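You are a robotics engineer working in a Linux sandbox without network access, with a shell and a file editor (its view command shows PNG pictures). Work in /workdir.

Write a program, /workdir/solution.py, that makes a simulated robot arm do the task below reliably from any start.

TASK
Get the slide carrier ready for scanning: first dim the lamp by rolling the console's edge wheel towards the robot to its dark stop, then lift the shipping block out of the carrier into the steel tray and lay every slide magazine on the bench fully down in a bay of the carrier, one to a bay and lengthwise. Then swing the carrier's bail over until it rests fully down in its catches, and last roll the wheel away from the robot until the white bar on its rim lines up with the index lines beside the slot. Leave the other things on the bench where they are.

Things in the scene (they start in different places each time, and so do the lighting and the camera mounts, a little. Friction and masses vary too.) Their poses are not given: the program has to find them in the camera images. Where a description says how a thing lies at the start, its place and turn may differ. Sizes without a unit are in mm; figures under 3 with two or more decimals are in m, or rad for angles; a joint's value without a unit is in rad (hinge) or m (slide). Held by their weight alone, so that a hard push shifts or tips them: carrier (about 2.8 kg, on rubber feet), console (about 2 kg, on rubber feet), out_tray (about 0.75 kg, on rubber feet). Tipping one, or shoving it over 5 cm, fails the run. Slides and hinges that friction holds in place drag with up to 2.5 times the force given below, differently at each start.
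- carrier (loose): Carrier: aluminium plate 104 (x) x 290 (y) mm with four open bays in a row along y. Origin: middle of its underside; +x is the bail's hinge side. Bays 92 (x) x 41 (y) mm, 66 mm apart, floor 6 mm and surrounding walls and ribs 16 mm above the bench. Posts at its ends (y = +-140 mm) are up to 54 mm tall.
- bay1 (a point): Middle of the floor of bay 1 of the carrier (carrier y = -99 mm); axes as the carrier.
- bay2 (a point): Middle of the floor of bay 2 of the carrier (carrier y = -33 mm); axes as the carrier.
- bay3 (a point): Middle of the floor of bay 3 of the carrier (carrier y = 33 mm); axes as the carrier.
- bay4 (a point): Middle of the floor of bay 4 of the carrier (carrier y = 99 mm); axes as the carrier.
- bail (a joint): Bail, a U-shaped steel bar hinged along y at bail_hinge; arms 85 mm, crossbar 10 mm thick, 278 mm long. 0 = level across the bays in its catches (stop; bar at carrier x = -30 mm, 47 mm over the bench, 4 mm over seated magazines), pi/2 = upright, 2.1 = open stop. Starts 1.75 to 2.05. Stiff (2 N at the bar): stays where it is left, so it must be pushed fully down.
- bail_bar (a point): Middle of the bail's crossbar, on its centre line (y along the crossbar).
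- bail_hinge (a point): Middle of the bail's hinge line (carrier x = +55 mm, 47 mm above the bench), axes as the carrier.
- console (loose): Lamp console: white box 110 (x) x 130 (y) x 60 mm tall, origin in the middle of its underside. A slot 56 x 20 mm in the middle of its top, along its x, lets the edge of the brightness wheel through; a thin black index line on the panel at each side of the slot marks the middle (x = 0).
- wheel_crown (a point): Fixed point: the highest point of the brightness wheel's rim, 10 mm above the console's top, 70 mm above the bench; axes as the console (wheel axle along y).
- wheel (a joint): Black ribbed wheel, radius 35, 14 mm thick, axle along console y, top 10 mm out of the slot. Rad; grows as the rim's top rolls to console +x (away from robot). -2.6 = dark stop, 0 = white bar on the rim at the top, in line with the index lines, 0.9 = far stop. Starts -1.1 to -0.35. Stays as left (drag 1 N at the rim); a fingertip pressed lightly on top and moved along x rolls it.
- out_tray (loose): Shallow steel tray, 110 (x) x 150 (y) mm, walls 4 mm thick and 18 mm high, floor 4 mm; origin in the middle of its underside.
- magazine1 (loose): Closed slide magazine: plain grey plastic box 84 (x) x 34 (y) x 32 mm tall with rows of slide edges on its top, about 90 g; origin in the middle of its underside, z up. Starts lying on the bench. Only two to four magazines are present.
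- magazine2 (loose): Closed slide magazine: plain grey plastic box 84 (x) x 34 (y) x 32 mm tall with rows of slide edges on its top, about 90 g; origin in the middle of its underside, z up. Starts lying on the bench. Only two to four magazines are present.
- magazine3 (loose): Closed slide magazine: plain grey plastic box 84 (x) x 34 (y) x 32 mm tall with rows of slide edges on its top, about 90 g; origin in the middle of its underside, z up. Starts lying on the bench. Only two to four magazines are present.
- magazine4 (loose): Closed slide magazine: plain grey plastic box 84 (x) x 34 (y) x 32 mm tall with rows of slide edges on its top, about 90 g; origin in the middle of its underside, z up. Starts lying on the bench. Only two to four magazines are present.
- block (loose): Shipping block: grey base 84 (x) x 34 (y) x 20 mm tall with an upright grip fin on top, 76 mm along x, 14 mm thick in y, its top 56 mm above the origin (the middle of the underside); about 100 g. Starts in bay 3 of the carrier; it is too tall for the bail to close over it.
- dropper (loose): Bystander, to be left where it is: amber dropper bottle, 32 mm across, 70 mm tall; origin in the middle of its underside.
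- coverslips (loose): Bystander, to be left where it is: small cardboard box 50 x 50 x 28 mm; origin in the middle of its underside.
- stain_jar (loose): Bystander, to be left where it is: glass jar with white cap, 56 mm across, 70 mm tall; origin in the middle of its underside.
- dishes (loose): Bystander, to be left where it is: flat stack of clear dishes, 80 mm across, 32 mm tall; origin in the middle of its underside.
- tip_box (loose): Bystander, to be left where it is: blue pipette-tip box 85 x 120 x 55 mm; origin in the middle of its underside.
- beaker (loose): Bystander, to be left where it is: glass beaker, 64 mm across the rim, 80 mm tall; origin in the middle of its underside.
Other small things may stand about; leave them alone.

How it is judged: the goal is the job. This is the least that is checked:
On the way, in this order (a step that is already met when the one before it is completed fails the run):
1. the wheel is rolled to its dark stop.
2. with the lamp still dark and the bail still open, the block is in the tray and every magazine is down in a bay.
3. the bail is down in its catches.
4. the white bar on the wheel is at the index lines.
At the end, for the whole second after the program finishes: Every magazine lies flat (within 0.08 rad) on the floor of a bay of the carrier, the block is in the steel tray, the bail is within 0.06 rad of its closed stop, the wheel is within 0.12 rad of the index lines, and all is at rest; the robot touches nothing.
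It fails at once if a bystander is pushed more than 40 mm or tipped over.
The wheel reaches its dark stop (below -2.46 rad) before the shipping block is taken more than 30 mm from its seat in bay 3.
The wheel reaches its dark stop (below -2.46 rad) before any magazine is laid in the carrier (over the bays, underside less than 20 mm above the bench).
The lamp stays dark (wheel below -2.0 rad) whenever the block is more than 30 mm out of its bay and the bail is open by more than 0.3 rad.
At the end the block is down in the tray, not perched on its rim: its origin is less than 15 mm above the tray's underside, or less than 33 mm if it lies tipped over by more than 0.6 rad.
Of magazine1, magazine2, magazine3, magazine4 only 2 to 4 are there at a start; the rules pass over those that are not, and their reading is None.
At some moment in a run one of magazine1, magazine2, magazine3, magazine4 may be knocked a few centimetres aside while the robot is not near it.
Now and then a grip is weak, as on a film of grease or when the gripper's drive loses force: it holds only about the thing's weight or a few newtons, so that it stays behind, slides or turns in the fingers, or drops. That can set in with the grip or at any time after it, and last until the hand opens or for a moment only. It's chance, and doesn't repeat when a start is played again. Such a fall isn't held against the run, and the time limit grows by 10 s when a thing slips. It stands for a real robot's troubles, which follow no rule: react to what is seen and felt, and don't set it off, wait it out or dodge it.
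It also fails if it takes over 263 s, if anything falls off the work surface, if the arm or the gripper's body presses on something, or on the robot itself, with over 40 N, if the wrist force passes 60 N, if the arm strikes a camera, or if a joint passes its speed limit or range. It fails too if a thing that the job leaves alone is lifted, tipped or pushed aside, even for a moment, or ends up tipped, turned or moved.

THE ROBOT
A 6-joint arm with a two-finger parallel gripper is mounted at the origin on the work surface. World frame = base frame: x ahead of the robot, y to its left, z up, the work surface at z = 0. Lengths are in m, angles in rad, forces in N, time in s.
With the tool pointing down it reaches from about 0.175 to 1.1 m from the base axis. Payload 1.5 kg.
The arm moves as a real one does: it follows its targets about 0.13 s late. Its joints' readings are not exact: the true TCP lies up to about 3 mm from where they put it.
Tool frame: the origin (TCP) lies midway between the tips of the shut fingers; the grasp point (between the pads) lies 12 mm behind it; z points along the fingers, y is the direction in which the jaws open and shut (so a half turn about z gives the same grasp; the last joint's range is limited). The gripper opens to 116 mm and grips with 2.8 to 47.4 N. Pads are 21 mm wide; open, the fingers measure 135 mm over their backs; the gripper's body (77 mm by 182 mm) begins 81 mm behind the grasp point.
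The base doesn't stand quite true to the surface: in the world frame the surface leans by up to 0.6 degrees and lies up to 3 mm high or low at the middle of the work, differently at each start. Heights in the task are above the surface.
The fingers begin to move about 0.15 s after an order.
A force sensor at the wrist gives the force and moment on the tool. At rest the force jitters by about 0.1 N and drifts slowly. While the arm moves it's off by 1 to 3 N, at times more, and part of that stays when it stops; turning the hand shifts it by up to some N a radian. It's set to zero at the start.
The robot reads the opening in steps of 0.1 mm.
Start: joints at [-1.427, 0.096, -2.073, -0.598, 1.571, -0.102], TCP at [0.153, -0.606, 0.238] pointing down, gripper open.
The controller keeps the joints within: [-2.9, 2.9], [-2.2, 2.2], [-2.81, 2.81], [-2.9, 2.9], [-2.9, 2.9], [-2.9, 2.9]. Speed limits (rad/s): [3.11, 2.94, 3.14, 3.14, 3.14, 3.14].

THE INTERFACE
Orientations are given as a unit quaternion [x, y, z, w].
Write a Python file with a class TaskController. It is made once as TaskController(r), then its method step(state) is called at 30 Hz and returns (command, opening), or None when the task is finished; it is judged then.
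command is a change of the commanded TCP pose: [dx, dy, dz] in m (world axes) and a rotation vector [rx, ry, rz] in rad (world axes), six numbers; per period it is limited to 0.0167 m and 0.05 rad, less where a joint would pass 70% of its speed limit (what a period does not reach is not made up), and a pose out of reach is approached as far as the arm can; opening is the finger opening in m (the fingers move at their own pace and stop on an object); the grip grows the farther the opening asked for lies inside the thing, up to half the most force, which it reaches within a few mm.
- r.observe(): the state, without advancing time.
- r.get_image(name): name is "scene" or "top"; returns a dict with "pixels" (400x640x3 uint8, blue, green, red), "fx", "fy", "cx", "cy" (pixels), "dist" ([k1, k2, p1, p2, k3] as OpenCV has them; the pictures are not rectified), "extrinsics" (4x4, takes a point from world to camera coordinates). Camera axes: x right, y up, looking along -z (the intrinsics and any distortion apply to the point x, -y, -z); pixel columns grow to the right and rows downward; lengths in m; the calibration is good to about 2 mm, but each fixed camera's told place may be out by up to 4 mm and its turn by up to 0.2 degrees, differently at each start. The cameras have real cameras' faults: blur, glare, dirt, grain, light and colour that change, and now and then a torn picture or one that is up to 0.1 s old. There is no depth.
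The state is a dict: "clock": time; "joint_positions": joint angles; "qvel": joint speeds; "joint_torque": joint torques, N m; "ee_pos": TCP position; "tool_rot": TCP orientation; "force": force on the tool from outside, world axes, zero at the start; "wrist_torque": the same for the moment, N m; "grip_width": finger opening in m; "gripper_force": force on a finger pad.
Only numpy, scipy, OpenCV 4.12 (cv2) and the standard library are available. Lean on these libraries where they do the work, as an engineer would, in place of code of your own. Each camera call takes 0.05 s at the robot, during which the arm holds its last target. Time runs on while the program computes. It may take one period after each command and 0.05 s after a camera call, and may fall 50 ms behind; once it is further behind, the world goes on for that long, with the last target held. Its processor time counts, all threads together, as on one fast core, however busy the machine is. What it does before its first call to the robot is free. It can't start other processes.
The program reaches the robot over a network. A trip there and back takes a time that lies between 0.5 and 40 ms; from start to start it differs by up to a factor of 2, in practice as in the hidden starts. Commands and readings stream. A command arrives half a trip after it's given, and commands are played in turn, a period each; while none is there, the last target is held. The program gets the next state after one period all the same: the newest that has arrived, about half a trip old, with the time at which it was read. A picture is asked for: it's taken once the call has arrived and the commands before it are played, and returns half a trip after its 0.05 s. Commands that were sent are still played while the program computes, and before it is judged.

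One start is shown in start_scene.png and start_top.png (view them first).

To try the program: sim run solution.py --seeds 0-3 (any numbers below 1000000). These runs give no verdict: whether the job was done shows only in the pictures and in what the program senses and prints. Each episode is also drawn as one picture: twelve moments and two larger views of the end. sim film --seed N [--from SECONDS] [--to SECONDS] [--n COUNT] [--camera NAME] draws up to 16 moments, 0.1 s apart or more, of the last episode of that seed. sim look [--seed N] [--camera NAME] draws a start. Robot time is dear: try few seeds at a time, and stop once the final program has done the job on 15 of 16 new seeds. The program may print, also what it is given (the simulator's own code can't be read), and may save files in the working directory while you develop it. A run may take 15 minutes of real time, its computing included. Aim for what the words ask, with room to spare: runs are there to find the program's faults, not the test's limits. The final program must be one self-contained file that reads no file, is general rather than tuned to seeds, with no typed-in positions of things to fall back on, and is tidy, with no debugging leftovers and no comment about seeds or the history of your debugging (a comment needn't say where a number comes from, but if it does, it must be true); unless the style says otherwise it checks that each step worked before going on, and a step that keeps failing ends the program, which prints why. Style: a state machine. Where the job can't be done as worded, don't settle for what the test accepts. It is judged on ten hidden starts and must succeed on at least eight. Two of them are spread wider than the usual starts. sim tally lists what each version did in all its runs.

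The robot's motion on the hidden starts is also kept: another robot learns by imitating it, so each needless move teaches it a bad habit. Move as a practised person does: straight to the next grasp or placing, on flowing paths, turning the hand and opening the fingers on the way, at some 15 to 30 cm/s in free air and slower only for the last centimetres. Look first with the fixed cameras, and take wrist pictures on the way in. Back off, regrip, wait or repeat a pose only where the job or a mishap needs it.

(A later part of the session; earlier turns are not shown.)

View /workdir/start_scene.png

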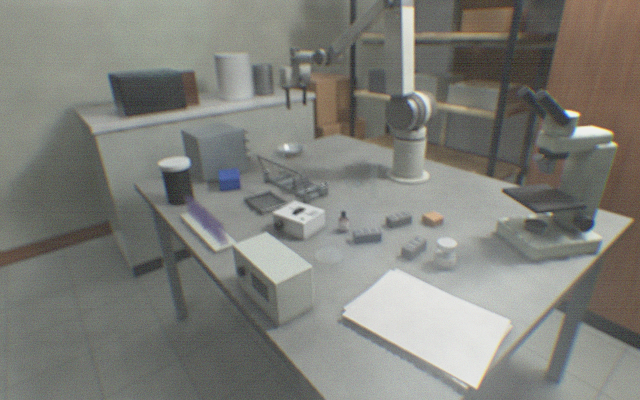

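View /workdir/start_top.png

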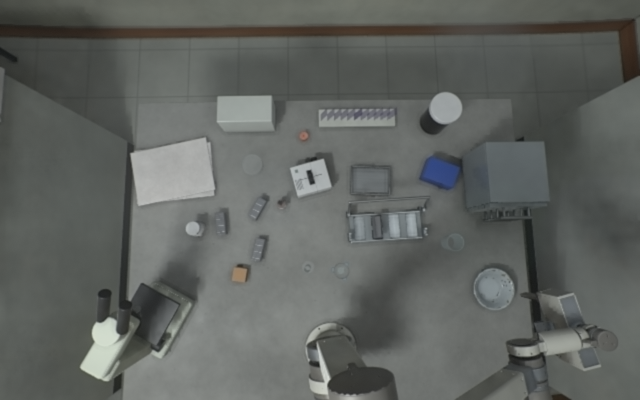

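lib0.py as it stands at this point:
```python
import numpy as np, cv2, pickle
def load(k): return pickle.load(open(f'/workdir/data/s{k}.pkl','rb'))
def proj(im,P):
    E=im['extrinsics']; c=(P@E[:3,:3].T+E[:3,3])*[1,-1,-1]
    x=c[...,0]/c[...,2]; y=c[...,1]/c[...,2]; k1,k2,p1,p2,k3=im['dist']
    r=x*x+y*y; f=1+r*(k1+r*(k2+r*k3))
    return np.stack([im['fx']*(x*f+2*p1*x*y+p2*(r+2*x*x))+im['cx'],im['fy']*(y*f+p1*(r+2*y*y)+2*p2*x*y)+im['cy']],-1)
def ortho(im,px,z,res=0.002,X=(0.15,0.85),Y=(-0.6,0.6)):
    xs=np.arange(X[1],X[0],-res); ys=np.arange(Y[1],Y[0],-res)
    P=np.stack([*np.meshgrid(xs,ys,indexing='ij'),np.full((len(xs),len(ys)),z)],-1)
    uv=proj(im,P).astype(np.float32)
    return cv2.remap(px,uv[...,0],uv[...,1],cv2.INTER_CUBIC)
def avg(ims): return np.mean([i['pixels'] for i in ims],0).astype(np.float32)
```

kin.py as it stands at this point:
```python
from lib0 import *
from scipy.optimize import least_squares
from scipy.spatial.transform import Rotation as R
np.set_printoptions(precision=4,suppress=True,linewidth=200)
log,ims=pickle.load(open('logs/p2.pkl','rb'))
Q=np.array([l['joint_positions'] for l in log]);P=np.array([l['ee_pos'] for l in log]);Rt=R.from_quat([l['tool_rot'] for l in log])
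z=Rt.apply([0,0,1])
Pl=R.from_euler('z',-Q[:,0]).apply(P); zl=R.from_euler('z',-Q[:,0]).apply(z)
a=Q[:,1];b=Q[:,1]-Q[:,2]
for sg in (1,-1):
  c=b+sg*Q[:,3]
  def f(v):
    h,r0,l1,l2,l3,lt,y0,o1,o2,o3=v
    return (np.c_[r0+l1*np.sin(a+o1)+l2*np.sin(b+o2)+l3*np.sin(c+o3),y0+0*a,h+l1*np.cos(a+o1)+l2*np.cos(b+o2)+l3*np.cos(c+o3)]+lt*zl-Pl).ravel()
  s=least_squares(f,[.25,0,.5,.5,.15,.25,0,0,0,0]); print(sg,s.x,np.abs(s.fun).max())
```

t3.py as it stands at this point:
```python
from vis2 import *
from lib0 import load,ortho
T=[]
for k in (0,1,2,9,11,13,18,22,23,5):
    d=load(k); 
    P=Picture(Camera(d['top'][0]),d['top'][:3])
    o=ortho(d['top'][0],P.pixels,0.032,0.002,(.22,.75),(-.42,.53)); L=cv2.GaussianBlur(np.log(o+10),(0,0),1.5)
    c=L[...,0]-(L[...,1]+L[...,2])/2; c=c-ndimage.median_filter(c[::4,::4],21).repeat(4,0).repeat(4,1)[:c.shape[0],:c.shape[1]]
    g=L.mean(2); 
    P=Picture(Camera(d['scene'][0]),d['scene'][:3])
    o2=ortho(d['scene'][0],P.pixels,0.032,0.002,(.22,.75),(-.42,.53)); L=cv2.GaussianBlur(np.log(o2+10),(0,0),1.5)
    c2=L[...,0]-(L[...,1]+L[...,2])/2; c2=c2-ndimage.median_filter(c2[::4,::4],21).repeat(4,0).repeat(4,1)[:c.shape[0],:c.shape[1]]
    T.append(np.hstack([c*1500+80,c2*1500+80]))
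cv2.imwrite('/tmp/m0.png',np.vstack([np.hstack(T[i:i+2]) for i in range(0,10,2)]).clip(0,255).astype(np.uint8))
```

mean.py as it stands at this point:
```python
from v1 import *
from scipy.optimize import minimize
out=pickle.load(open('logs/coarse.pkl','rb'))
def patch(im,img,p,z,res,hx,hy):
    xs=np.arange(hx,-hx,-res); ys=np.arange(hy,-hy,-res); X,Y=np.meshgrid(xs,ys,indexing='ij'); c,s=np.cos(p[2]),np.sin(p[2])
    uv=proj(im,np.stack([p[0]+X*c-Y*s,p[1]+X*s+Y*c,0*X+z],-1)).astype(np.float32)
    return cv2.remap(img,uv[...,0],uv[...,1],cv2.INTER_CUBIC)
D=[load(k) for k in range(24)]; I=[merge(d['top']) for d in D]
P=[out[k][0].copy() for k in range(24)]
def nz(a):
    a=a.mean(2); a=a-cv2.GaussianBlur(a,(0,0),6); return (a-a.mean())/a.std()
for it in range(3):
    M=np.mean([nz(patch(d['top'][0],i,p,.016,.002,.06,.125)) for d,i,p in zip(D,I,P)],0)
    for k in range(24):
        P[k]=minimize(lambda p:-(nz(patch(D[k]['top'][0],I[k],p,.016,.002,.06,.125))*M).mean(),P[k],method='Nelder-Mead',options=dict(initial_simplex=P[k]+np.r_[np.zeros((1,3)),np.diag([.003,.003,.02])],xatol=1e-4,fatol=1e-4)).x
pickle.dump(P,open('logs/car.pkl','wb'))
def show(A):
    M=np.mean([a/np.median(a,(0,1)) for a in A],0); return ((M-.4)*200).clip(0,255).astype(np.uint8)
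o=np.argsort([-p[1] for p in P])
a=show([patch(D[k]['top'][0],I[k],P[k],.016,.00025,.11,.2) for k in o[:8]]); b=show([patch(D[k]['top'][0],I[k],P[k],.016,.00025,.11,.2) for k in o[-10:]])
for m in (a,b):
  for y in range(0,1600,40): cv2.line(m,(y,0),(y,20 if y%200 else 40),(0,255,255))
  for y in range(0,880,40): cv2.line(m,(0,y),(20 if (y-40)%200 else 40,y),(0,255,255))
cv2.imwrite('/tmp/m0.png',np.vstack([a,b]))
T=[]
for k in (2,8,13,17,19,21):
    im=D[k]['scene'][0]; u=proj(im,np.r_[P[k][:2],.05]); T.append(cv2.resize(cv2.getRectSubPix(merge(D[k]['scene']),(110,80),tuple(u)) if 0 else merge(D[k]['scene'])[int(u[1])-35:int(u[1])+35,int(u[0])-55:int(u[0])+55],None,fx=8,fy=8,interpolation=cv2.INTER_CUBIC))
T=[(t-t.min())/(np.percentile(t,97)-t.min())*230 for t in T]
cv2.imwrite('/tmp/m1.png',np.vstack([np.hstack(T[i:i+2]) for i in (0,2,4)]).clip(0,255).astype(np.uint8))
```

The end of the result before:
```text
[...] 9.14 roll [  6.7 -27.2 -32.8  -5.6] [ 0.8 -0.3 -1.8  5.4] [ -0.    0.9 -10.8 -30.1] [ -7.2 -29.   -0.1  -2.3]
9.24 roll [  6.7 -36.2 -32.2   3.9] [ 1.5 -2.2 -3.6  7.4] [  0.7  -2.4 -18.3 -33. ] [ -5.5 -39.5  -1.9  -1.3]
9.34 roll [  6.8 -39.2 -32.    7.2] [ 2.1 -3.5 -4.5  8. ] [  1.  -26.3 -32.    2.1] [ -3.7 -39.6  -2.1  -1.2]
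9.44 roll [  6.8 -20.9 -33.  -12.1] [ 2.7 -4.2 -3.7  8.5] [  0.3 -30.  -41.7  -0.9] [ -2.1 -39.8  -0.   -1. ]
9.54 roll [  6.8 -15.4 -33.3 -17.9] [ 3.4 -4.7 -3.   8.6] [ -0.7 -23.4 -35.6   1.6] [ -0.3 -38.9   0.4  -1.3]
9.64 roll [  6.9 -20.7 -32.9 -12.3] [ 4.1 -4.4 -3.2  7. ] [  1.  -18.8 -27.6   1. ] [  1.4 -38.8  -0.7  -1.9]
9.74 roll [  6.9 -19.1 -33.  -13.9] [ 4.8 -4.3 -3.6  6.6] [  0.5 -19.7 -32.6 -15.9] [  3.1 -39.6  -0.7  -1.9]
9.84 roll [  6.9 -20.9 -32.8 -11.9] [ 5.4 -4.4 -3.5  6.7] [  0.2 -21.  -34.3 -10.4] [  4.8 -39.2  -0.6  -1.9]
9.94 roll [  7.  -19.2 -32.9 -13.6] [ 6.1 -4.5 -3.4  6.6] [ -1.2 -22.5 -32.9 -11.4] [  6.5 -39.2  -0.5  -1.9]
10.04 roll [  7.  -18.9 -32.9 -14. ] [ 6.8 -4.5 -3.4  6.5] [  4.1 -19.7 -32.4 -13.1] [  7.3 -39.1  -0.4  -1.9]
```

```bash
cd /workdir; cat > per.py <<'E'
import itertools

import cv2
import numpy as np
from scipy.optimize import least_squares
from scipy.spatial.transform import Rotation

MM = 1e-3
UP = np.array([0.0, 0.0, 1.0])


# ---------------------------------------------------------------- shapes

def box(x, y, z):
    """The eight corners (m) of a box given by its ranges in mm."""
    return np.array(list(itertools.product(x, y, z))) * MM


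def turn(yaw):
    c, s = np.cos(yaw), np.sin(yaw)
    return np.array([[c, -s, 0], [s, c, 0], [0, 0, 1]])


def span(middle, width):
    return middle - width / 2, middle + width / 2


def outline(x, y):
    return [((-x, -y), (x, -y)), ((-x, y), (x, y)), ((-x, -y), (-x, y)), ((x, -y), (x, y))]


BAYS = (99, 33, -33, -99)
BLOCK_BAY = 33

# A model is a list of boxes; each may hide those that follow it.
MAGAZINE = np.array([box((-42, 42), (-17, 17), (0, 32))])
BLOCK = np.array([box((-38, 38), (-7, 7), (20, 56)), box((-42, 42), (-17, 17), (0, 20))])
CONSOLE = np.array([box((-28, 28), (-10, 10), (60, 62)), box((-55, 55), (-65, 65), (0, 60))])
TRAY = np.array([box((51, 55), (-75, 75), (0, 18)), box((-55, 55), (71, 75), (0, 18)),
                 box((-55, -51), (-75, 75), (0, 18)), box((-55, 55), (-75, -71), (0, 18)),
                 box((-51, 51), (-71, 71), (0, 4))])
CARRIER = np.array(
    [box(x, span(y, 10), (0, 54)) for y in (140, -140) for x in ((48, 62), (-44, -16))]
    + list(BLOCK + np.array([0, BLOCK_BAY, 6]) * MM)
    + [box(x, (-134, 134), (0, 16)) for x in ((46, 52), (-52, -46))]
    + [box((-46, 46), y, (6, 16)) for y in ((119.5, 134), span(66, 25), span(0, 25), span(-66, 25), (-134, -119.5))]
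    + [box((-46, 46), span(y, 41), (5, 6)) for y in BAYS]
    + [box((-52, 52), (-145, 145), (0, 6))])
HAND = np.array([box((-21, 21), (-86, 86), (-180, -179)), box((-24, 24), (-91, 91), (-179, -95))])

CONSOLE_EDGES = outline(55, 65) + 2 * outline(28, 10)
TRAY_EDGES = outline(55, 75) + outline(51, 71)
CARRIER_EDGES = ([((x, -134), (x, 134)) for x in (-52, -46, 46, 52)]
                 + [((-46, y), (46, y)) for bay in BAYS for y in span(bay, 41)])


def arm_links(state):
    """The arm as capsules (end, end, radius), for telling what it hides in a picture."""
    q = state["joint_positions"]
    pitch = np.cumsum([q[1], -q[2], q[3]])
    steps = np.c_[np.sin(pitch), np.zeros(3), np.cos(pitch)] * [[0.4728], [0.4937], [0.1685]]
    elbow, knuckle, wrist = (np.cumsum(steps, 0) + 0.287 * UP) @ turn(q[0]).T
    side = turn(q[0])[:, 1]
    along = Rotation.from_quat(state["tool_rot"]).apply(UP)
    wrist = wrist + 0.0639 * side
    return [(elbow, knuckle, 0.035), (elbow, elbow + 0.15 * side, 0.085),
            (knuckle - 0.02 * side, knuckle + 0.05 * side, 0.05), (knuckle + 0.0639 * side, wrist, 0.033),
            (wrist - 0.02 * along, wrist + 0.05 * along, 0.033)]


# ---------------------------------------------------------------- pictures

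class Camera:
    def __init__(self, shot, blur):
        self.blur = blur
        self.focal = np.array([shot["fx"], shot["fy"]])
        self.middle = np.array([shot["cx"], shot["cy"]])
        self.dist = shot["dist"]
        told = np.asarray(shot["extrinsics"])
        self.told_axes = told[:3, :3] * [[1], [-1], [-1]]
        self.told_place = -told[:3, :3].T @ told[:3, 3]
        self.correct(np.zeros(6))

    def correct(self, error):
        self.place = self.told_place + error[:3]
        self.axes = self.told_axes @ cv2.Rodrigues(error[3:])[0]

    def project(self, points):
        c = (points - self.place) @ self.axes.T
        x, y = c[..., 0] / c[..., 2], c[..., 1] / c[..., 2]
        k1, k2, p1, p2, k3 = self.dist
        r = x * x + y * y
        radial = 1 + r * (k1 + r * (k2 + r * k3))
        u = x * radial + 2 * p1 * x * y + p2 * (r + 2 * x * x)
        v = y * radial + 2 * p2 * x * y + p1 * (r + 2 * y * y)
        return np.stack([u, v], -1) * self.focal + self.middle

    def silhouette(self, points, margin, shape):
        mask = np.zeros(shape, np.uint8)
        hull = cv2.convexHull(np.round(self.project(points.reshape(-1, 3))).astype(np.int32))
        cv2.fillConvexPoly(mask, hull, 1)
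        return cv2.polylines(mask, [hull], True, 1, 2 * margin).astype(bool)


# Blue, green, red -> brightness, blueness, greenness.
OPPONENT = np.array([[1 / 3, 1 / 3, 1 / 3], [1, -0.5, -0.5], [0, 0.87, -0.87]], np.float32)


class Picture:
    def __init__(self, camera, shots, state):
        self.camera = camera
        frames = [s["pixels"] * np.float32(128 / s["pixels"][::4, ::4].mean()) for s in shots]
        self.pixels = sum(frames) / len(frames)
        self.shape = self.pixels.shape[:2]
        arm = np.zeros(self.shape, np.uint8)
        for a, b, radius in arm_links(state):
            for point in np.linspace(a, b, 12):
                depth = (point - camera.place) @ camera.axes[2]
                cv2.circle(arm, np.round(camera.project(point)).astype(int), int(camera.focal[0] * radius / depth) + 2, 1, -1)
        self.arm = arm.astype(bool)
        tool = Rotation.from_quat(state["tool_rot"]).as_matrix()
        self.hand = HAND @ tool.T + state["ee_pos"]
        self.hidden = self.arm | self.silhouette(self.hand)
        for side in (-1, 1):
            finger = box((-11, 11), span(side * (state["grip_width"] / 2 / MM + 5), 10), (-95, 0))
            self.hidden |= self.silhouette(finger @ tool.T + state["ee_pos"], 1)

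    def silhouette(self, points, margin=2):
        return self.camera.silhouette(points, margin, self.shape)

    def colours(self):
        """Log colours against those of the surrounding bench, and where they are not grey."""
        small = cv2.convertScaleAbs(cv2.resize(self.pixels, None, fx=0.25, fy=0.25, interpolation=cv2.INTER_AREA))
        ...


FACES = np.array([[[0, 1, 3, 2], [4, 5, 7, 6]], [[0, 1, 5, 4], [2, 3, 7, 6]], [[0, 2, 6, 4], [1, 3, 7, 5]]])
E
cat > t5.py <<'E'
from per import *
import pickle
log,ims=pickle.load(open('logs/p2.pkl','rb'))
T=[]
for st,t,s in ims:
  r=[]
  for im in (t,s):
    P=Picture(Camera(im,1),[im],st); o=P.pixels.clip(0,255).astype(np.uint8)
    o=cv2.resize(o,None,fx=2,fy=2); m=cv2.resize(P.hidden.astype(np.uint8),None,fx=2,fy=2,interpolation=0)
    cv2.drawContours(o,cv2.findContours(m,cv2.RETR_LIST,1)[0],-1,(0,0,255),1)
    r.append(o[120:800,420:820] if im is t else o[0:500,400:800])
  T.append(np.vstack(r))
cv2.imwrite('/tmp/m0.png',np.hstack(T))
E
python3 t5.py
```

View /tmp/m0.png

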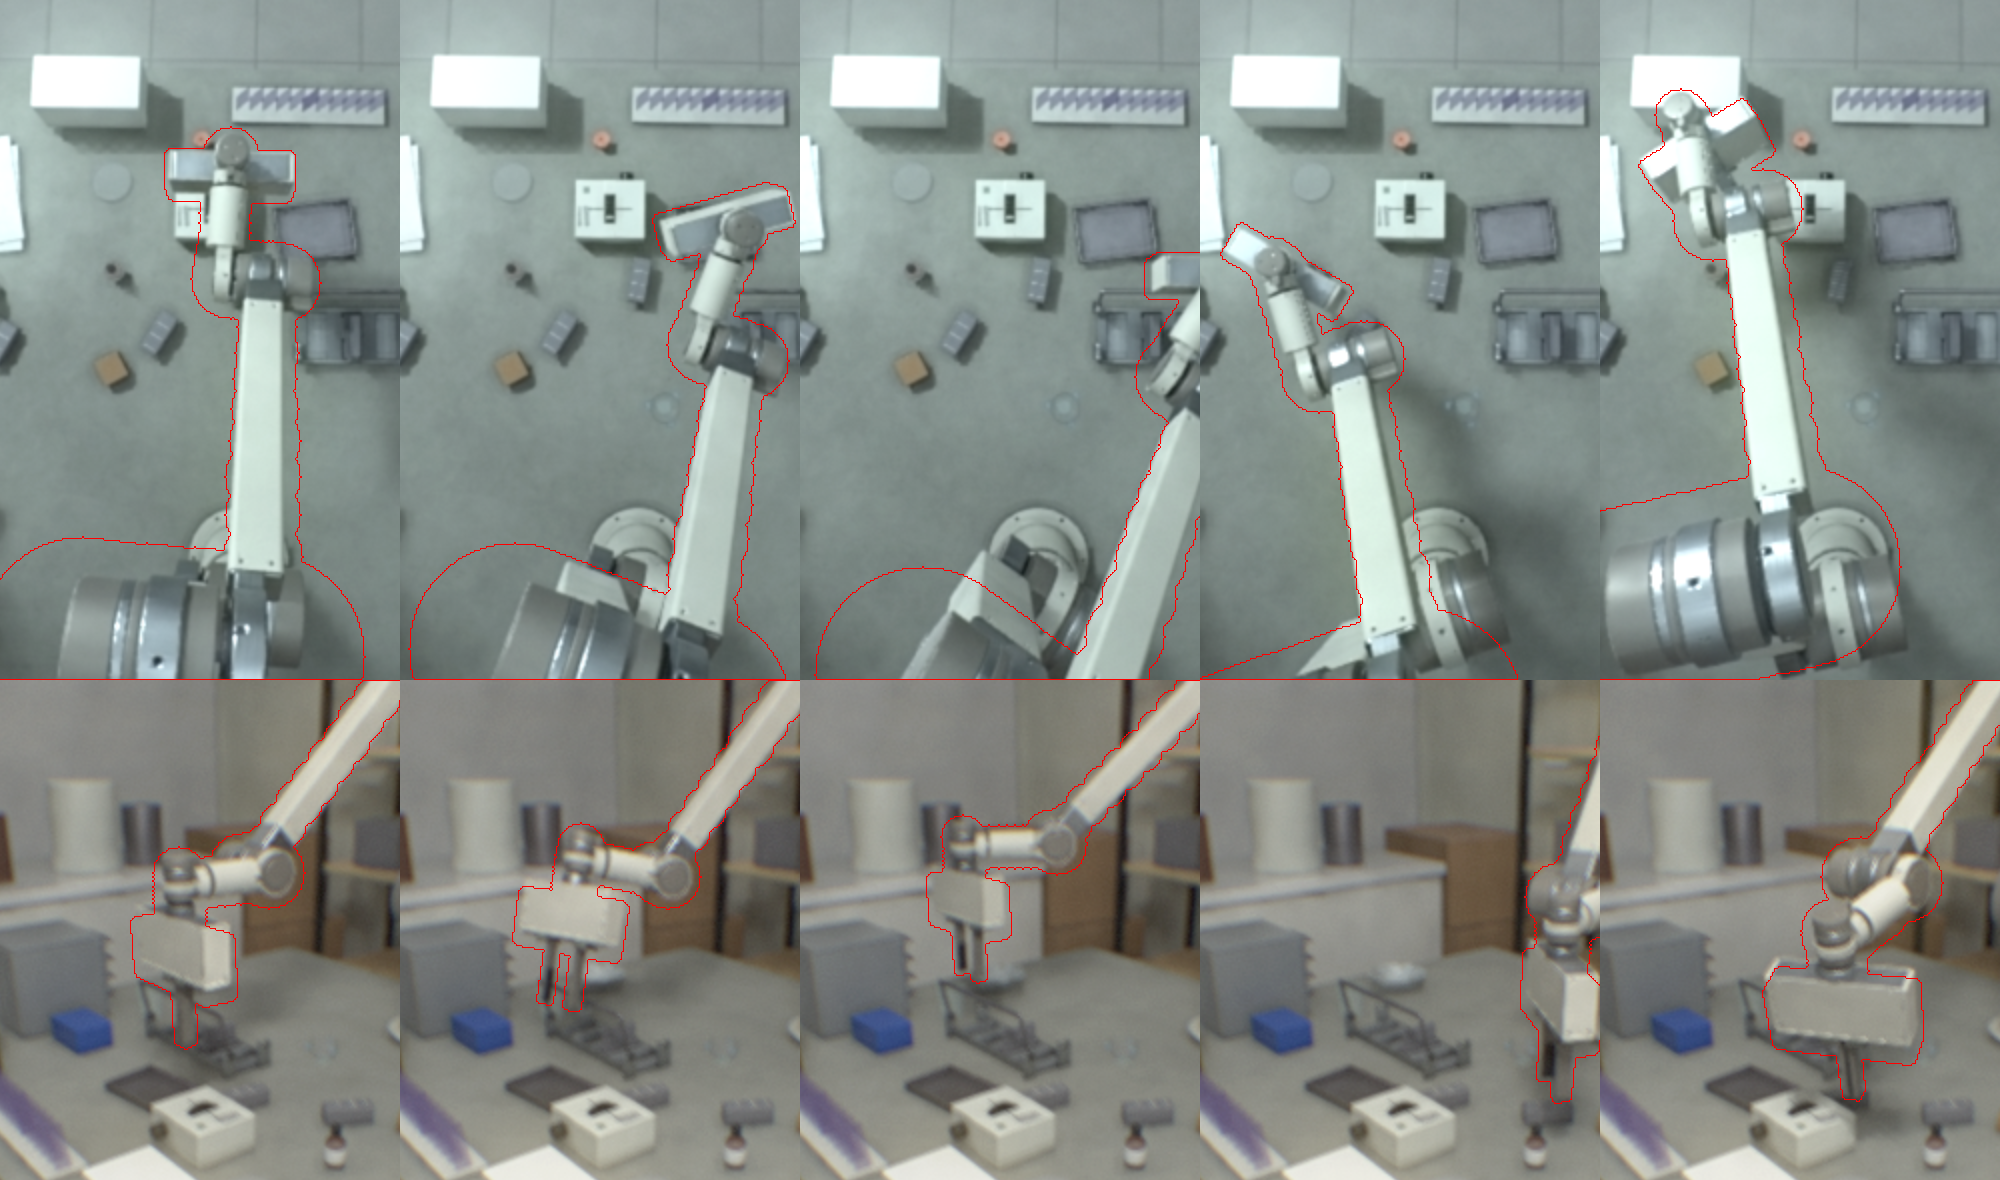

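```bash
cd /workdir; python3 - <<'E'
s=open('per.py').read()
s=s[:s.index("    def colours(self):")]
s=s.replace("import itertools\n","import functools\nimport itertools\n")
s+='''    @functools.cached_property
    def contrast(self):
        """Log brightness, blueness and greenness, each against that of the bench round about."""
        colour = cv2.transform(np.log(cv2.blur(self.pixels, (3, 3)) + 10), OPPONENT)
        small = colour[::4, ::4]
        gain, zero = np.float32([60, 500, 500]), np.median(small[::2, ::2], (0, 1))
        bench = cv2.medianBlur(np.clip((small - zero) * gain + 128.5, 0, 255).astype(np.uint8), 25)
        return colour - cv2.resize((bench - np.float32(128)) / gain + zero, self.shape[::-1])

    @functools.cached_property
    def gaudy(self):
        """Pixels too colourful to belong to a grey thing."""
        vivid = cv2.blur(np.hypot(self.contrast[..., 1], self.contrast[..., 2]), (3, 3)) > 0.17
        return cv2.dilate(vivid.astype(np.uint8), np.ones((5, 5))).astype(bool)

    @functools.cached_property
    def white(self):
        """Broad patches much brighter than the bench."""
        core = cv2.erode((self.contrast[..., 0] > 0.22).astype(np.uint8), np.ones((7, 7)))
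        return cv2.dilate(core, np.ones((11, 11))).astype(bool)


# ---------------------------------------------------------------- fitting models to pictures

# Corner numbers of a box's low and high face along each axis, in order round the face.
FACES = np.array([[[0, 1, 3, 2], [4, 5, 7, 6]], [[0, 1, 5, 4], [2, 3, 7, 6]], [[0, 2, 6, 4], [1, 3, 7, 5]]])


def face_cover(uv, high, pixels, blur):
    """Share of each pixel that three faces of each box cover: (box, axis, pixel)."""
    quad = uv[np.arange(len(uv))[:, None, None], FACES[np.arange(3), high.astype(int)]]
    side = quad[:, :, [1, 2, 3, 0]] - quad
    normal = side[..., ::-1] * [1, -1] / (np.hypot(side[..., :1], side[..., 1:]) + 1e-9)
    normal *= np.sign((normal * (quad[:, :, [2, 3, 0, 1]] - quad)).sum(3, keepdims=True)) * 0.85 / blur
    line = np.concatenate([normal, -(normal * quad).sum(3, keepdims=True)], 3).astype(np.float32)
    edge = np.tanh(line.reshape(-1, 3) @ pixels).reshape(len(uv), 3, 4, -1)
    return np.maximum(edge[:, :, 0] + edge[:, :, 2], 0) * np.maximum(edge[:, :, 1] + edge[:, :, 3], 0) / 4


class Match:
    """Compares a patch of a picture with a drawing of boxes. Every face, the shadow and each sector
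    of the background take the colour that suits them best, so only the geometry counts."""

    def __init__(self, picture, boxes, skip, light=None, margin=4, sectors=0):
        self.camera, self.light = picture.camera, light
        patch = picture.silhouette(boxes, margin)
        found = cv2.findNonZero((patch & ~skip).view(np.uint8))
        self.seen = 0.0 if found is None or len(found) < 120 else len(found) / np.count_nonzero(patch)
        if not self.seen:
            return
        uv = found[:, 0]
        self.pixels = np.vstack([uv.T, np.ones(len(uv))]).astype(np.float32)
        colour = picture.pixels[uv[:, 1], uv[:, 0]] @ OPPONENT.T * [1, 1.5, 1.5]
        self.colour = (colour - colour.mean(0)) / (colour[:, 0].mean() + 5)
        round_ = np.linalg.solve(np.linalg.cholesky(np.cov(uv.T)), (uv - uv.mean(0)).T)
        self.ramp = round_
        self.variation = ((self.colour - round_.T @ (round_ @ self.colour) / len(uv)) ** 2).sum()
        self.sectors = np.ones((1, len(uv)))
        if sectors:
            angle = np.arctan2(*round_) / (2 * np.pi) * sectors - np.arange(sectors)[:, None]
            self.sectors = np.maximum(1 - abs((angle + 1) % sectors - 1), 0)

    def residual(self, boxes, shift=0.0):
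        camera = self.camera
        axes = boxes[:, [4, 2, 1]] - boxes[:, :1]
        high = np.einsum("bak,bk->ba", axes, camera.place - boxes.mean(1)) > 0
        layers = face_cover(camera.project(boxes) + shift, high, self.pixels, camera.blur)
        free = np.cumprod(np.maximum(1 - layers.sum(1), 0), 0)
        layers[1:] *= free[:-1, None]
        layers = [layers.reshape(-1, layers.shape[2]), self.sectors * free[-1], self.ramp]
        if self.light is not None:
            cast = boxes - (boxes[..., 2:] - boxes[..., 2].min()) * self.light
            shade = face_cover(camera.project(cast) + shift, axes @ self.light > 0, self.pixels, 1.3 * camera.blur)
            layers.append(shade.sum(1).max(0, keepdims=True) * free[-1])
        layers = np.vstack(layers)
        self.paint = np.linalg.solve(layers @ layers.T + 0.05 * np.eye(len(layers)), layers @ self.colour)
        return (self.colour - layers.T @ self.paint).ravel()

    def explained(self, boxes, shift=0.0):
        """Share of the patch's variation that the drawing accounts for."""
        return 1 - (self.residual(boxes, shift) ** 2).sum() / self.variation

    def offset(self, boxes, start=(0.0, 0.0)):
        """How far (pixels) the picture lies from the drawing, and the weight matrix of that finding."""
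        shift, fit = settle(lambda s: self.residual(boxes, s), start, np.ones(2))
        covariance = 12 * np.mean(fit.fun ** 2) * np.linalg.inv(fit.jac.T @ fit.jac + 1e-6 * np.eye(2))
        return shift, np.linalg.cholesky(np.linalg.inv(covariance + 0.2 ** 2 * np.eye(2))).T


def settle(residual, start, pixel):
    """Robust local fit; `pixel` is the change of each parameter that moves the drawing by about a pixel."""
    fit = least_squares(lambda x: residual(start + (x - 1) * pixel), np.ones(len(pixel)), diff_step=0.02,
                        loss="soft_l1", f_scale=0.04, xtol=0.02, ftol=1e-3, max_nfev=7)
    return start + (fit.x - 1) * pixel, fit


# ---------------------------------------------------------------- searching the bench

CELL = 3 * MM
GRID = np.stack(np.meshgrid(np.arange(0.18, 0.84, CELL), np.arange(-0.58, 0.60, CELL), indexing="ij"), -1)


class Plan:
    """A picture redrawn on a level grid: directions of its edges, and its bluish (grey metal, plastic) areas."""

    def __init__(self, picture, height, skip, cells=np.s_[:, :]):
        self.grid = GRID[cells]
        uv = picture.camera.project(np.dstack([self.grid, np.full(self.grid.shape[:2], height)])).astype(np.float32)
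        self.clear = 1 - cv2.remap(skip.view(np.uint8), uv, None, cv2.INTER_NEAREST).astype(np.float32)
        plan = cv2.remap(picture.pixels, uv, None, cv2.INTER_LINEAR)
        plan = cv2.GaussianBlur(cv2.transform(np.log(plan + 10), OPPONENT), (0, 0), 0.7)
        gx, gy = (cv2.Sobel(plan, -1, *d, scale=1 / 8) for d in ((0, 1), (1, 0)))
        xx, yy, xy = (cv2.transform(g, np.ones((1, 3))) for g in (gx * gx, gy * gy, gx * gy))
        self.cos, self.sin, self.busy = np.array([xx - yy, 2 * xy, xx + yy]) * self.clear / (xx + yy + 0.012 ** 2)
        blue = cv2.remap(picture.contrast, uv, None, cv2.INTER_LINEAR)[..., 1]
        self.blue = np.clip(blue / 0.035, -0.3, 1.3) * self.clear

    def edges(self, lines, yaw):
        """For every cell: how well the edges agree with these lines (mm, along x or y) laid there, up to 1."""
        points = [np.linspace(a, b, int(np.hypot(*np.subtract(b, a))))[4:-4] for a, b in lines]
        signs = np.concatenate([np.full(len(p), 1.0 if a[0] == b[0] else -1.0) for p, (a, b) in zip(points, lines)])
        across = self.cos * float(np.cos(2 * yaw)) + self.sin * float(np.sin(2 * yaw))
        return sweep(across, np.vstack(points), signs / len(signs), yaw)

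    def patch(self, x, y, yaw):
        """For every cell: how much bluer a rectangle (half sizes, mm) laid there is than its border."""
        points = np.mgrid[-x - 14:x + 15:2, -y - 14:y + 15:2].reshape(2, -1).T
        out = (abs(points) - [x, y]).max(1)
        return sweep(self.blue, points, (out < -1) / (out < -1).sum() - 0.7 * (out > 4) / (out > 4).sum(), yaw)

    def peaks(self, score, yaws, count=1, allowed=True):
        """The best poses (x, y, yaw) with their scores; `score(yaw)` rates every cell."""
        scores = np.array([score(yaw) for yaw in yaws])
        best = scores.max(0) * allowed
        i, j = np.nonzero(best == cv2.dilate(best, np.ones((9, 9))))
        return [(np.r_[self.grid[i[k], j[k]], yaws[scores[:, i[k], j[k]].argmax()]], best[i[k], j[k]])
                for k in np.argsort(-best[i, j])[:count]]


def sweep(field, points, weights, yaw):
    cells = np.round(points * MM @ turn(yaw)[:2, :2].T / CELL).astype(int)
    half = abs(cells).max(0)
    kernel = np.zeros(2 * half + 1, np.float32)
    np.add.at(kernel, tuple((cells + half).T), weights)
    return cv2.filter2D(field, -1, kernel, borderType=cv2.BORDER_CONSTANT)


# ---------------------------------------------------------------- what is known of the bench

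class Thing:
    def __init__(self, bench, model, pose):
        self.bench, self.model, self.pose = bench, model, np.array(pose, float)

    def at(self, x=0.0, y=0.0, z=0.0):
        """A point of the thing (mm) in the world."""
        return self.bench.lay(np.array([x, y, z]) * MM, self.pose)

    def boxes(self):
        return self.bench.lay(self.model, self.pose)

    def local(self, xy):
        """World positions in the thing's x and y, mm."""
        return (xy[..., :2] - self.pose[:2]) @ turn(self.pose[2])[:2, :2] / MM

    def covers(self, xy, x, y):
        return (abs(self.local(xy)) < [x, y]).all(-1)


class Bench:
    """The things on the bench, its plane and the cameras' errors, all in the frame of the arm's readings.

    Whatever is seen by both cameras, the hand wherever it is seen, and every touch of a known height
    go into one adjustment of them all.
    """

    MIDDLE = np.array([0.5, 0.0])
    CAMERA_SPREAD = np.r_[[2.5 * MM] * 3, [0.002] * 3]
    PLANE_SPREAD = np.array([2.5 * MM, 0.006, 0.006])

    def __init__(self, cameras):
        self.cameras = cameras
        self.errors, self.plane = np.zeros((len(cameras), 6)), np.zeros(3)
        self.landmarks, self.sightings, self.hand_sightings, self.touches = [], [], [], []
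        self.light = None

    def height(self, xy):
        return self.plane[0] + (xy[..., :2] - self.MIDDLE) @ self.plane[1:]

    def lay(self, points, pose):
        world = points @ turn(pose[2]).T + [pose[0], pose[1], 0]
        world[..., 2] += self.height(world)
        return world

    def adjust(self):
        def residual(x):
            self.errors, self.plane = x[:12].reshape(2, 6) * self.CAMERA_SPREAD, x[12:15] * self.PLANE_SPREAD
            for camera, error in zip(self.cameras, self.errors):
                camera.correct(error)
            places = start + x[15:].reshape(-1, 2) * MM
            misfit = [[(z - self.height(np.array([px, py]))) / MM for px, py, z in self.touches]]
            for camera, (index, points, uv, weight) in zip(self.cameras, seen):
                moving = index >= 0
                world = points.copy()
                world[moving, :2] = places[index[moving]]
                world[moving, 2] += self.height(world[moving])
                misfit.append((weight @ (camera.project(world) - uv)[..., None]).ravel())
            misfit = np.concatenate(misfit)
            return np.r_[x[:15], x[15:] / 100, misfit / (1 + (misfit / 2.5) ** 2) ** 0.35]

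        seen = [[np.array(column) for column in zip(*[s[1:] for s in self.sightings if s[0] is camera])]
                for camera in self.cameras]
        start = np.array([thing.pose[:2] for thing in self.landmarks])
        x = np.r_[(self.errors / self.CAMERA_SPREAD).ravel(), self.plane / self.PLANE_SPREAD, 0 * start.ravel()]
        fit = least_squares(residual, x, max_nfev=6, ftol=1e-2)
        self.misfit = residual(fit.x)
        for thing, place in zip(self.landmarks, start + fit.x[15:].reshape(-1, 2) * MM):
            thing.pose[:2] = place

    def sight(self, match, boxes, index, point, reach):
        """Notes where a picture shows landmark `index` (or, for -1, the hand)."""
        if match.seen > 0.4:
            shift, weight = match.offset(boxes)
            if np.hypot(*shift) < reach:
                world = self.landmarks[index].at(z=point[2] / MM) if index >= 0 else point
                self.sightings.append((match.camera, index, point, match.camera.project(world) + shift, weight))

    def enrol(self, thing, matches, reach=3):
        self.landmarks.append(thing)
        for match in matches:
            self.sight(match, thing.boxes(), len(self.landmarks) - 1, thing.model[-1, :, 2].max() * UP, reach)

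    def sight_hand(self, pictures, reach=3):
        for picture in pictures:
            match = Match(picture, picture.hand, picture.arm, margin=3, sectors=16)
            self.sight(match, picture.hand, -1, picture.hand[-1].mean(0), reach)

    def fit(self, thing, matches):
        def residual(pose):
            boxes = self.lay(thing.model, pose)
            return np.concatenate([m.residual(boxes) for m in matches if m.seen])

        if any(m.seen for m in matches):
            pixel = 4 * MM * np.array([1, 1, 1 / abs(thing.model[..., :2]).max()])
            thing.pose = settle(residual, thing.pose, pixel)[0]

    # -- the first look

    def find_fixtures(self, top, scene):
        """Finds console, carrier and tray, and brings the two cameras into agreement on them."""
        yaws = np.arange(-0.6, 0.61, 0.05)
        plan = Plan(top, 60 * MM, top.hidden)
        pose, self.console_score = plan.peaks(lambda yaw: plan.edges(CONSOLE_EDGES, yaw), yaws[::2])[0]
        self.console = Thing(self, CONSOLE, pose)
        self.fit(self.console, [Match(top, self.console.boxes(), top.hidden, sectors=8)])
        boxes = self.console.boxes()
        self.find_light(top, boxes)
        wide = Match(scene, boxes, scene.hidden, margin=6, sectors=8)
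        shift = max(itertools.product((-3.0, 0.0, 3.0), repeat=2), key=lambda s: wide.explained(boxes, s))
        shift, weight = wide.offset(boxes, shift)
        self.enrol(self.console, [Match(top, boxes, top.hidden, sectors=8)])
        self.sightings.append((scene.camera, 0, 60 * MM * UP, scene.camera.project(self.console.at(z=60)) + shift, weight))
        self.adjust()

        behind = [p.hidden | p.gaudy | p.silhouette(self.console.boxes()) for p in (top, scene)]
        plan = Plan(top, 16 * MM + self.plane[0], behind[0])
        pose, self.carrier_score = plan.peaks(lambda yaw: plan.edges(CARRIER_EDGES, yaw) + 0.4 * plan.patch(52, 142, yaw), yaws)[0]
        self.carrier = Thing(self, CARRIER, pose)
        match = Match(top, self.carrier.boxes(), behind[0], margin=3, sectors=8)
        trials = [self.carrier.pose + np.r_[turn(pose[2])[:2, 1] * y * MM, 0] for y in range(-12, 13, 4)]
        self.carrier.pose = max(trials, key=lambda p: match.explained(self.lay(CARRIER, p)))
        self.fit(self.carrier, [match])
        self.enrol(self.carrier, [match, Match(scene, self.carrier.boxes(), behind[1], margin=3, sectors=8)])

        busy = cv2.blur(plan.busy, (31, 21))
        free = ~self.carrier.covers(plan.grid, 100, 200)
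        pose, self.tray_score = plan.peaks(lambda yaw: plan.edges(TRAY_EDGES, yaw) + 0.5 * plan.patch(54, 74, yaw) - 0.4 * busy, yaws[::2], allowed=free)[0]
        self.tray = Thing(self, TRAY, pose)
        matches = [Match(p, self.tray.boxes(), skip, margin=3, sectors=8) for p, skip in zip((top, scene), behind)]
        self.fit(self.tray, matches[:1])
        self.enrol(self.tray, matches)
        self.adjust()

    def find_light(self, top, boxes):
        """The direction to the light, from the shadow of the console."""
        match = Match(top, boxes, top.hidden | (np.indices(top.shape).sum(0) % 3 > 0), margin=12)

        def misfit(light):
            match.light = light
            return abs(match.residual(boxes)).sum() + 1e3 * (match.paint[-1, 0] > 0)

        self.light = UP
        for steps in (np.arange(-0.9, 1, 0.3), (-0.1, 0, 0.1)):
            self.light = min((self.light + [x, y, 0] for x in steps for y in steps), key=misfit)
'''
open('per.py','w').write(s)
E
cat > t6.py <<'E'
from per import *
import pickle,time,sys
from lib0 import load
cv2.setNumThreads(1)
np.set_printoptions(precision=1,suppress=True,linewidth=220)
P=pickle.load(open('logs/car.pkl','rb'))
A=[]
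for k in range(24):
    d=load(k); t0=time.process_time()
    cams=[Camera(d['top'][0],.75),Camera(d['scene'][0],1.0)]
    pics=[Picture(c,d[n][:2],d['st']) for c,n in zip(cams,('top','scene'))]
    b=Bench(cams); b.find_fixtures(*pics); t1=time.process_time()
    r=[(b.cameras.index(c),i,c.project(b.landmarks[i].at(z=p[2]*1000))-uv,1/np.linalg.norm(w,axis=0)) for c,i,p,uv,w in b.sightings]
    print(k,'%.2f %.2f %.2f t=%.2f'%(b.console_score,b.carrier_score,b.tray_score,t1-t0),(b.carrier.pose-P[k])*[1e3,1e3,1e2],b.tray.pose*[1e3,1e3,1e2],b.carrier.local(b.tray.pose),b.plane*1e3,*[f'{i}:{e}{s}' for c,i,e,s in r if c==1])
E
python3 t6.py
```

```text
0 0.94 1.10 1.08 t=1.23 [ 3.9 -3.5  0.9] [ 667.5 -225.7   -1.8] [173.2  -9.8] [-1.  -0.9  3.2] 0:[0.  0.1][0.3 0.2] 1:[0.4 0. ][0.3 0.3] 2:[-2.1 -1. ][0.3 0.3]
1 0.95 1.09 1.01 t=1.14 [-3.8 -2.7  0. ] [ 660.9 -164.7   -9.6] [137.3  -0.3] [2.3 1.2 8.2] 0:[-0.1  0.3][0.3 0.3] 1:[0.2 0.1][0.4 0.3] 2:[-0.1 -0.5][0.5 0.3]
2 0.97 0.95 0.86 t=1.14 [-4.9 -9.5 -0.3] [ 653.3 -244.6    4.6] [196.2  -2. ] [-0.5  3.3  6.5] 0:[0.2 0.1][0.2 0.2] 1:[-0.4 -0.8][0.2 0.3]
3 0.95 1.01 1.20 t=1.33 [-3.1 -2.6  2.2] [ 620.1 -143.3   14.8] [205.9  94.8] [-0.5  0.3  5.3] 0:[0.  0.1][0.3 0.2] 1:[0.2 0. ][0.2 0.2] 2:[-1.6 -0.8][0.3 0.2]
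4 0.89 1.17 0.99 t=1.25 [ 2.7 -2.6  0.3] [705.8 -67.2  -5.6] [162.7 201. ] [-0.  -3.4  3.9] 0:[-0.2  0.1][0.4 0.3] 1:[0.2 0.1][0.2 0.2] 2:[-0.  -0.6][0.3 0.2]
5 0.94 1.07 1.13 t=1.25 [ 1.  -4.   0.4] [ 632.8 -129.3    9.2] [180.4  -1.6] [0.3 0.8 3.9] 0:[0.  0.1][0.3 0.3] 1:[ 0.3 -0. ][0.4 0.4] 2:[-0.9 -1.8][0.5 0.4]
6 0.94 1.16 0.98 t=1.18 [ 2.2 -3.8  0.5] [ 666.  -106.4    9. ] [176.3  82.3] [-0.1 -2.3  0. ] 0:[0. 0.][0.3 0.2] 1:[0.3 0.2][0.3 0.3] 2:[-1.7 -0.9][0.5 0.3]
7 0.95 1.07 1.10 t=1.31 [-2.  -2.3  0.4] [ 621.1 -220.3    6.1] [161.5  63.1] [0.5 0.3 7.1] 0:[0.1 0.2][0.4 0.3] 1:[-0.2  0. ][0.2 0.3] 2:[ 0.1 -0.2][0.3 0.2]
8 0.95 1.18 1.06 t=1.17 [ 0.8 -1.2  0.4] [ 644.8 -283.6   -2.4] [ 181.2 -249. ] [-0.5 -5.3  1.6] 0:[ 0.  -0.1][0.3 0.2] 1:[-0.   0.2][0.3 0.2] 2:[-0.  -0.1][0.3 0.2]
9 0.92 0.89 1.16 t=1.28 [0.6 0.5 0.3] [ 665.3 -159.4    9.2] [182.3 -36.3] [-0.1 -3.   2.7] 0:[0.1 0.1][0.3 0.2] 1:[-0.1  0.1][0.3 0.3] 2:[-0.2 -1.1][0.3 0.2]
10 0.92 1.11 1.11 t=1.34 [ 0.7 -1.6  0.7] [ 614.5 -143.4   12.3] [188.5  88.8] [-0.  -0.1  5.6] 0:[-0.1  0.1][0.3 0.2] 1:[0.3 0.1][0.3 0.3] 2:[-0.1 -0.8][0.4 0.3]
11 0.91 0.83 0.74 t=1.23 [ 2.7 -3.5  0. ] [ 625.2 -228.2    9. ] [201.3  46.6] [-1.   2.   6.8] 0:[0.1 0.1][0.3 0.2] 1:[ 0.  -0.1][0.2 0.2] 2:[-0.  -0.1][0.3 0.3]
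12 0.94 1.10 1.24 t=1.19 [ 0.4 -1.5  0.3] [ 668.1 -161.1   -1.9] [221.6 -48. ] [-0.1  5.1 -3.4] 0:[-0.2 -0.1][0.3 0.2] 1:[ 0.1 -0.2][0.3 0.3] 2:[0.1 0.3][0.3 0.2]
13 0.97 1.15 1.19 t=1.25 [-2.1 -2.6  0.5] [ 649.  -223.6   -3.9] [187.6 -11.1] [ 0.5 -1.9  3.2] 0:[0.2 0.1][0.3 0.2] 1:[-0.1  0.1][0.2 0.2] 2:[-0.1 -0.2][0.3 0.2]
14 0.95 1.10 0.84 t=1.12 [ 1.1 -1.5  0.8] [ 652.3 -205.1    0.4] [156.7 -19.4] [-0.7  2.5 -1.3] 0:[-0. -0.][0.4 0.3] 1:[ 0.3 -0.2][0.3 0.3] 2:[-0.3  0.2][0.5 0.3]
15 0.93 1.06 1.05 t=1.21 [-0.5 -1.   0.3] [695.2 -72.6  12.2] [257.7 137.6] [-1.3 -1.7  4.3] 0:[0.1 0.1][0.3 0.2] 1:[ 0.1 -0. ][0.3 0.2] 2:[-0.3 -0.2][0.3 0.2]
16 0.96 1.24 0.91 t=1.26 [-0.3  1.5  0.4] [ 588.6 -280.9   14.3] [156.4  18.7] [-1.5  1.9 -4. ] 0:[ 0.1 -0.1][0.3 0.2] 1:[ 0.1 -0.1][0.2 0.2] 2:[-0.4  0.2][0.3 0.2]
17 0.94 1.10 1.11 t=1.31 [ 5.4 -5.2  0.4] [ 590.6 -173.9  -13.2] [165.6  66.3] [-0.1 -1.6  2.9] 0:[0.2 0.1][0.3 0.3] 1:[-0.1  0.1][0.2 0.3] 2:[ 0.1 -0.7][0.4 0.3]
18 0.87 0.92 0.92 t=1.44 [ 3.6 -2.   0.5] [ 684.7 -177.3  -10.9] [158.7  30.7] [ 0.2 -2.3  5.1] 0:[0.4 0.2][0.3 0.2] 1:[-0.   0.1][0.2 0.2] 2:[-0.7 -0.6][0.3 0.2]
19 0.94 1.01 0.91 t=1.21 [-0.7 -1.7  0.7] [ 641.5 -243.2    4. ] [235.7  21.9] [0.9 4.3 2.5] 0:[0.2 0.1][0.3 0.2] 1:[-0.1 -0.1][0.3 0.2] 2:[-0.1  0. ][0.3 0.2]
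20 0.94 1.14 1.08 t=1.19 [-1.4 -0.9  0.5] [ 637.4 -155.8    8.6] [166.9 -20.6] [ 0.4 -0.8 -2.9] 0:[ 0.1 -0.1][0.3 0.3] 1:[0.1 0. ][0.3 0.2] 2:[-1.7  0. ][0.3 0.2]
21 0.95 1.05 1.12 t=1.13 [-1.5 -2.5  0.7] [ 628.5 -166.5    4.5] [160.7  67.4] [ 0.9 -3.8  0. ] 0:[0. 0.][0.3 0.2] 1:[-0.1  0.2][0.2 0.2] 2:[ 0.  -0.2][0.2 0.2]
22 0.96 1.08 1.15 t=1.29 [-2.1 -1.2  0.6] [ 668.8 -166.9    9.6] [178.1  73.1] [-0.4 -4.5  4.6] 0:[-0.   0.1][0.3 0.2] 1:[-0.   0.1][0.2 0.2] 2:[ 0.  -0.5][0.2 0.2]
23 0.96 1.17 1.09 t=1.10 [-1.9  0.6  0.6] [563.6 -81.4  -5. ] [135.5  -5.9] [ 0.3 -0.7  3.2] 0:[0.  0.1][0.4 0.3] 1:[-0.1  0.1][0.2 0.2] 2:[ 0.  -0.3][0.3 0.3]
```

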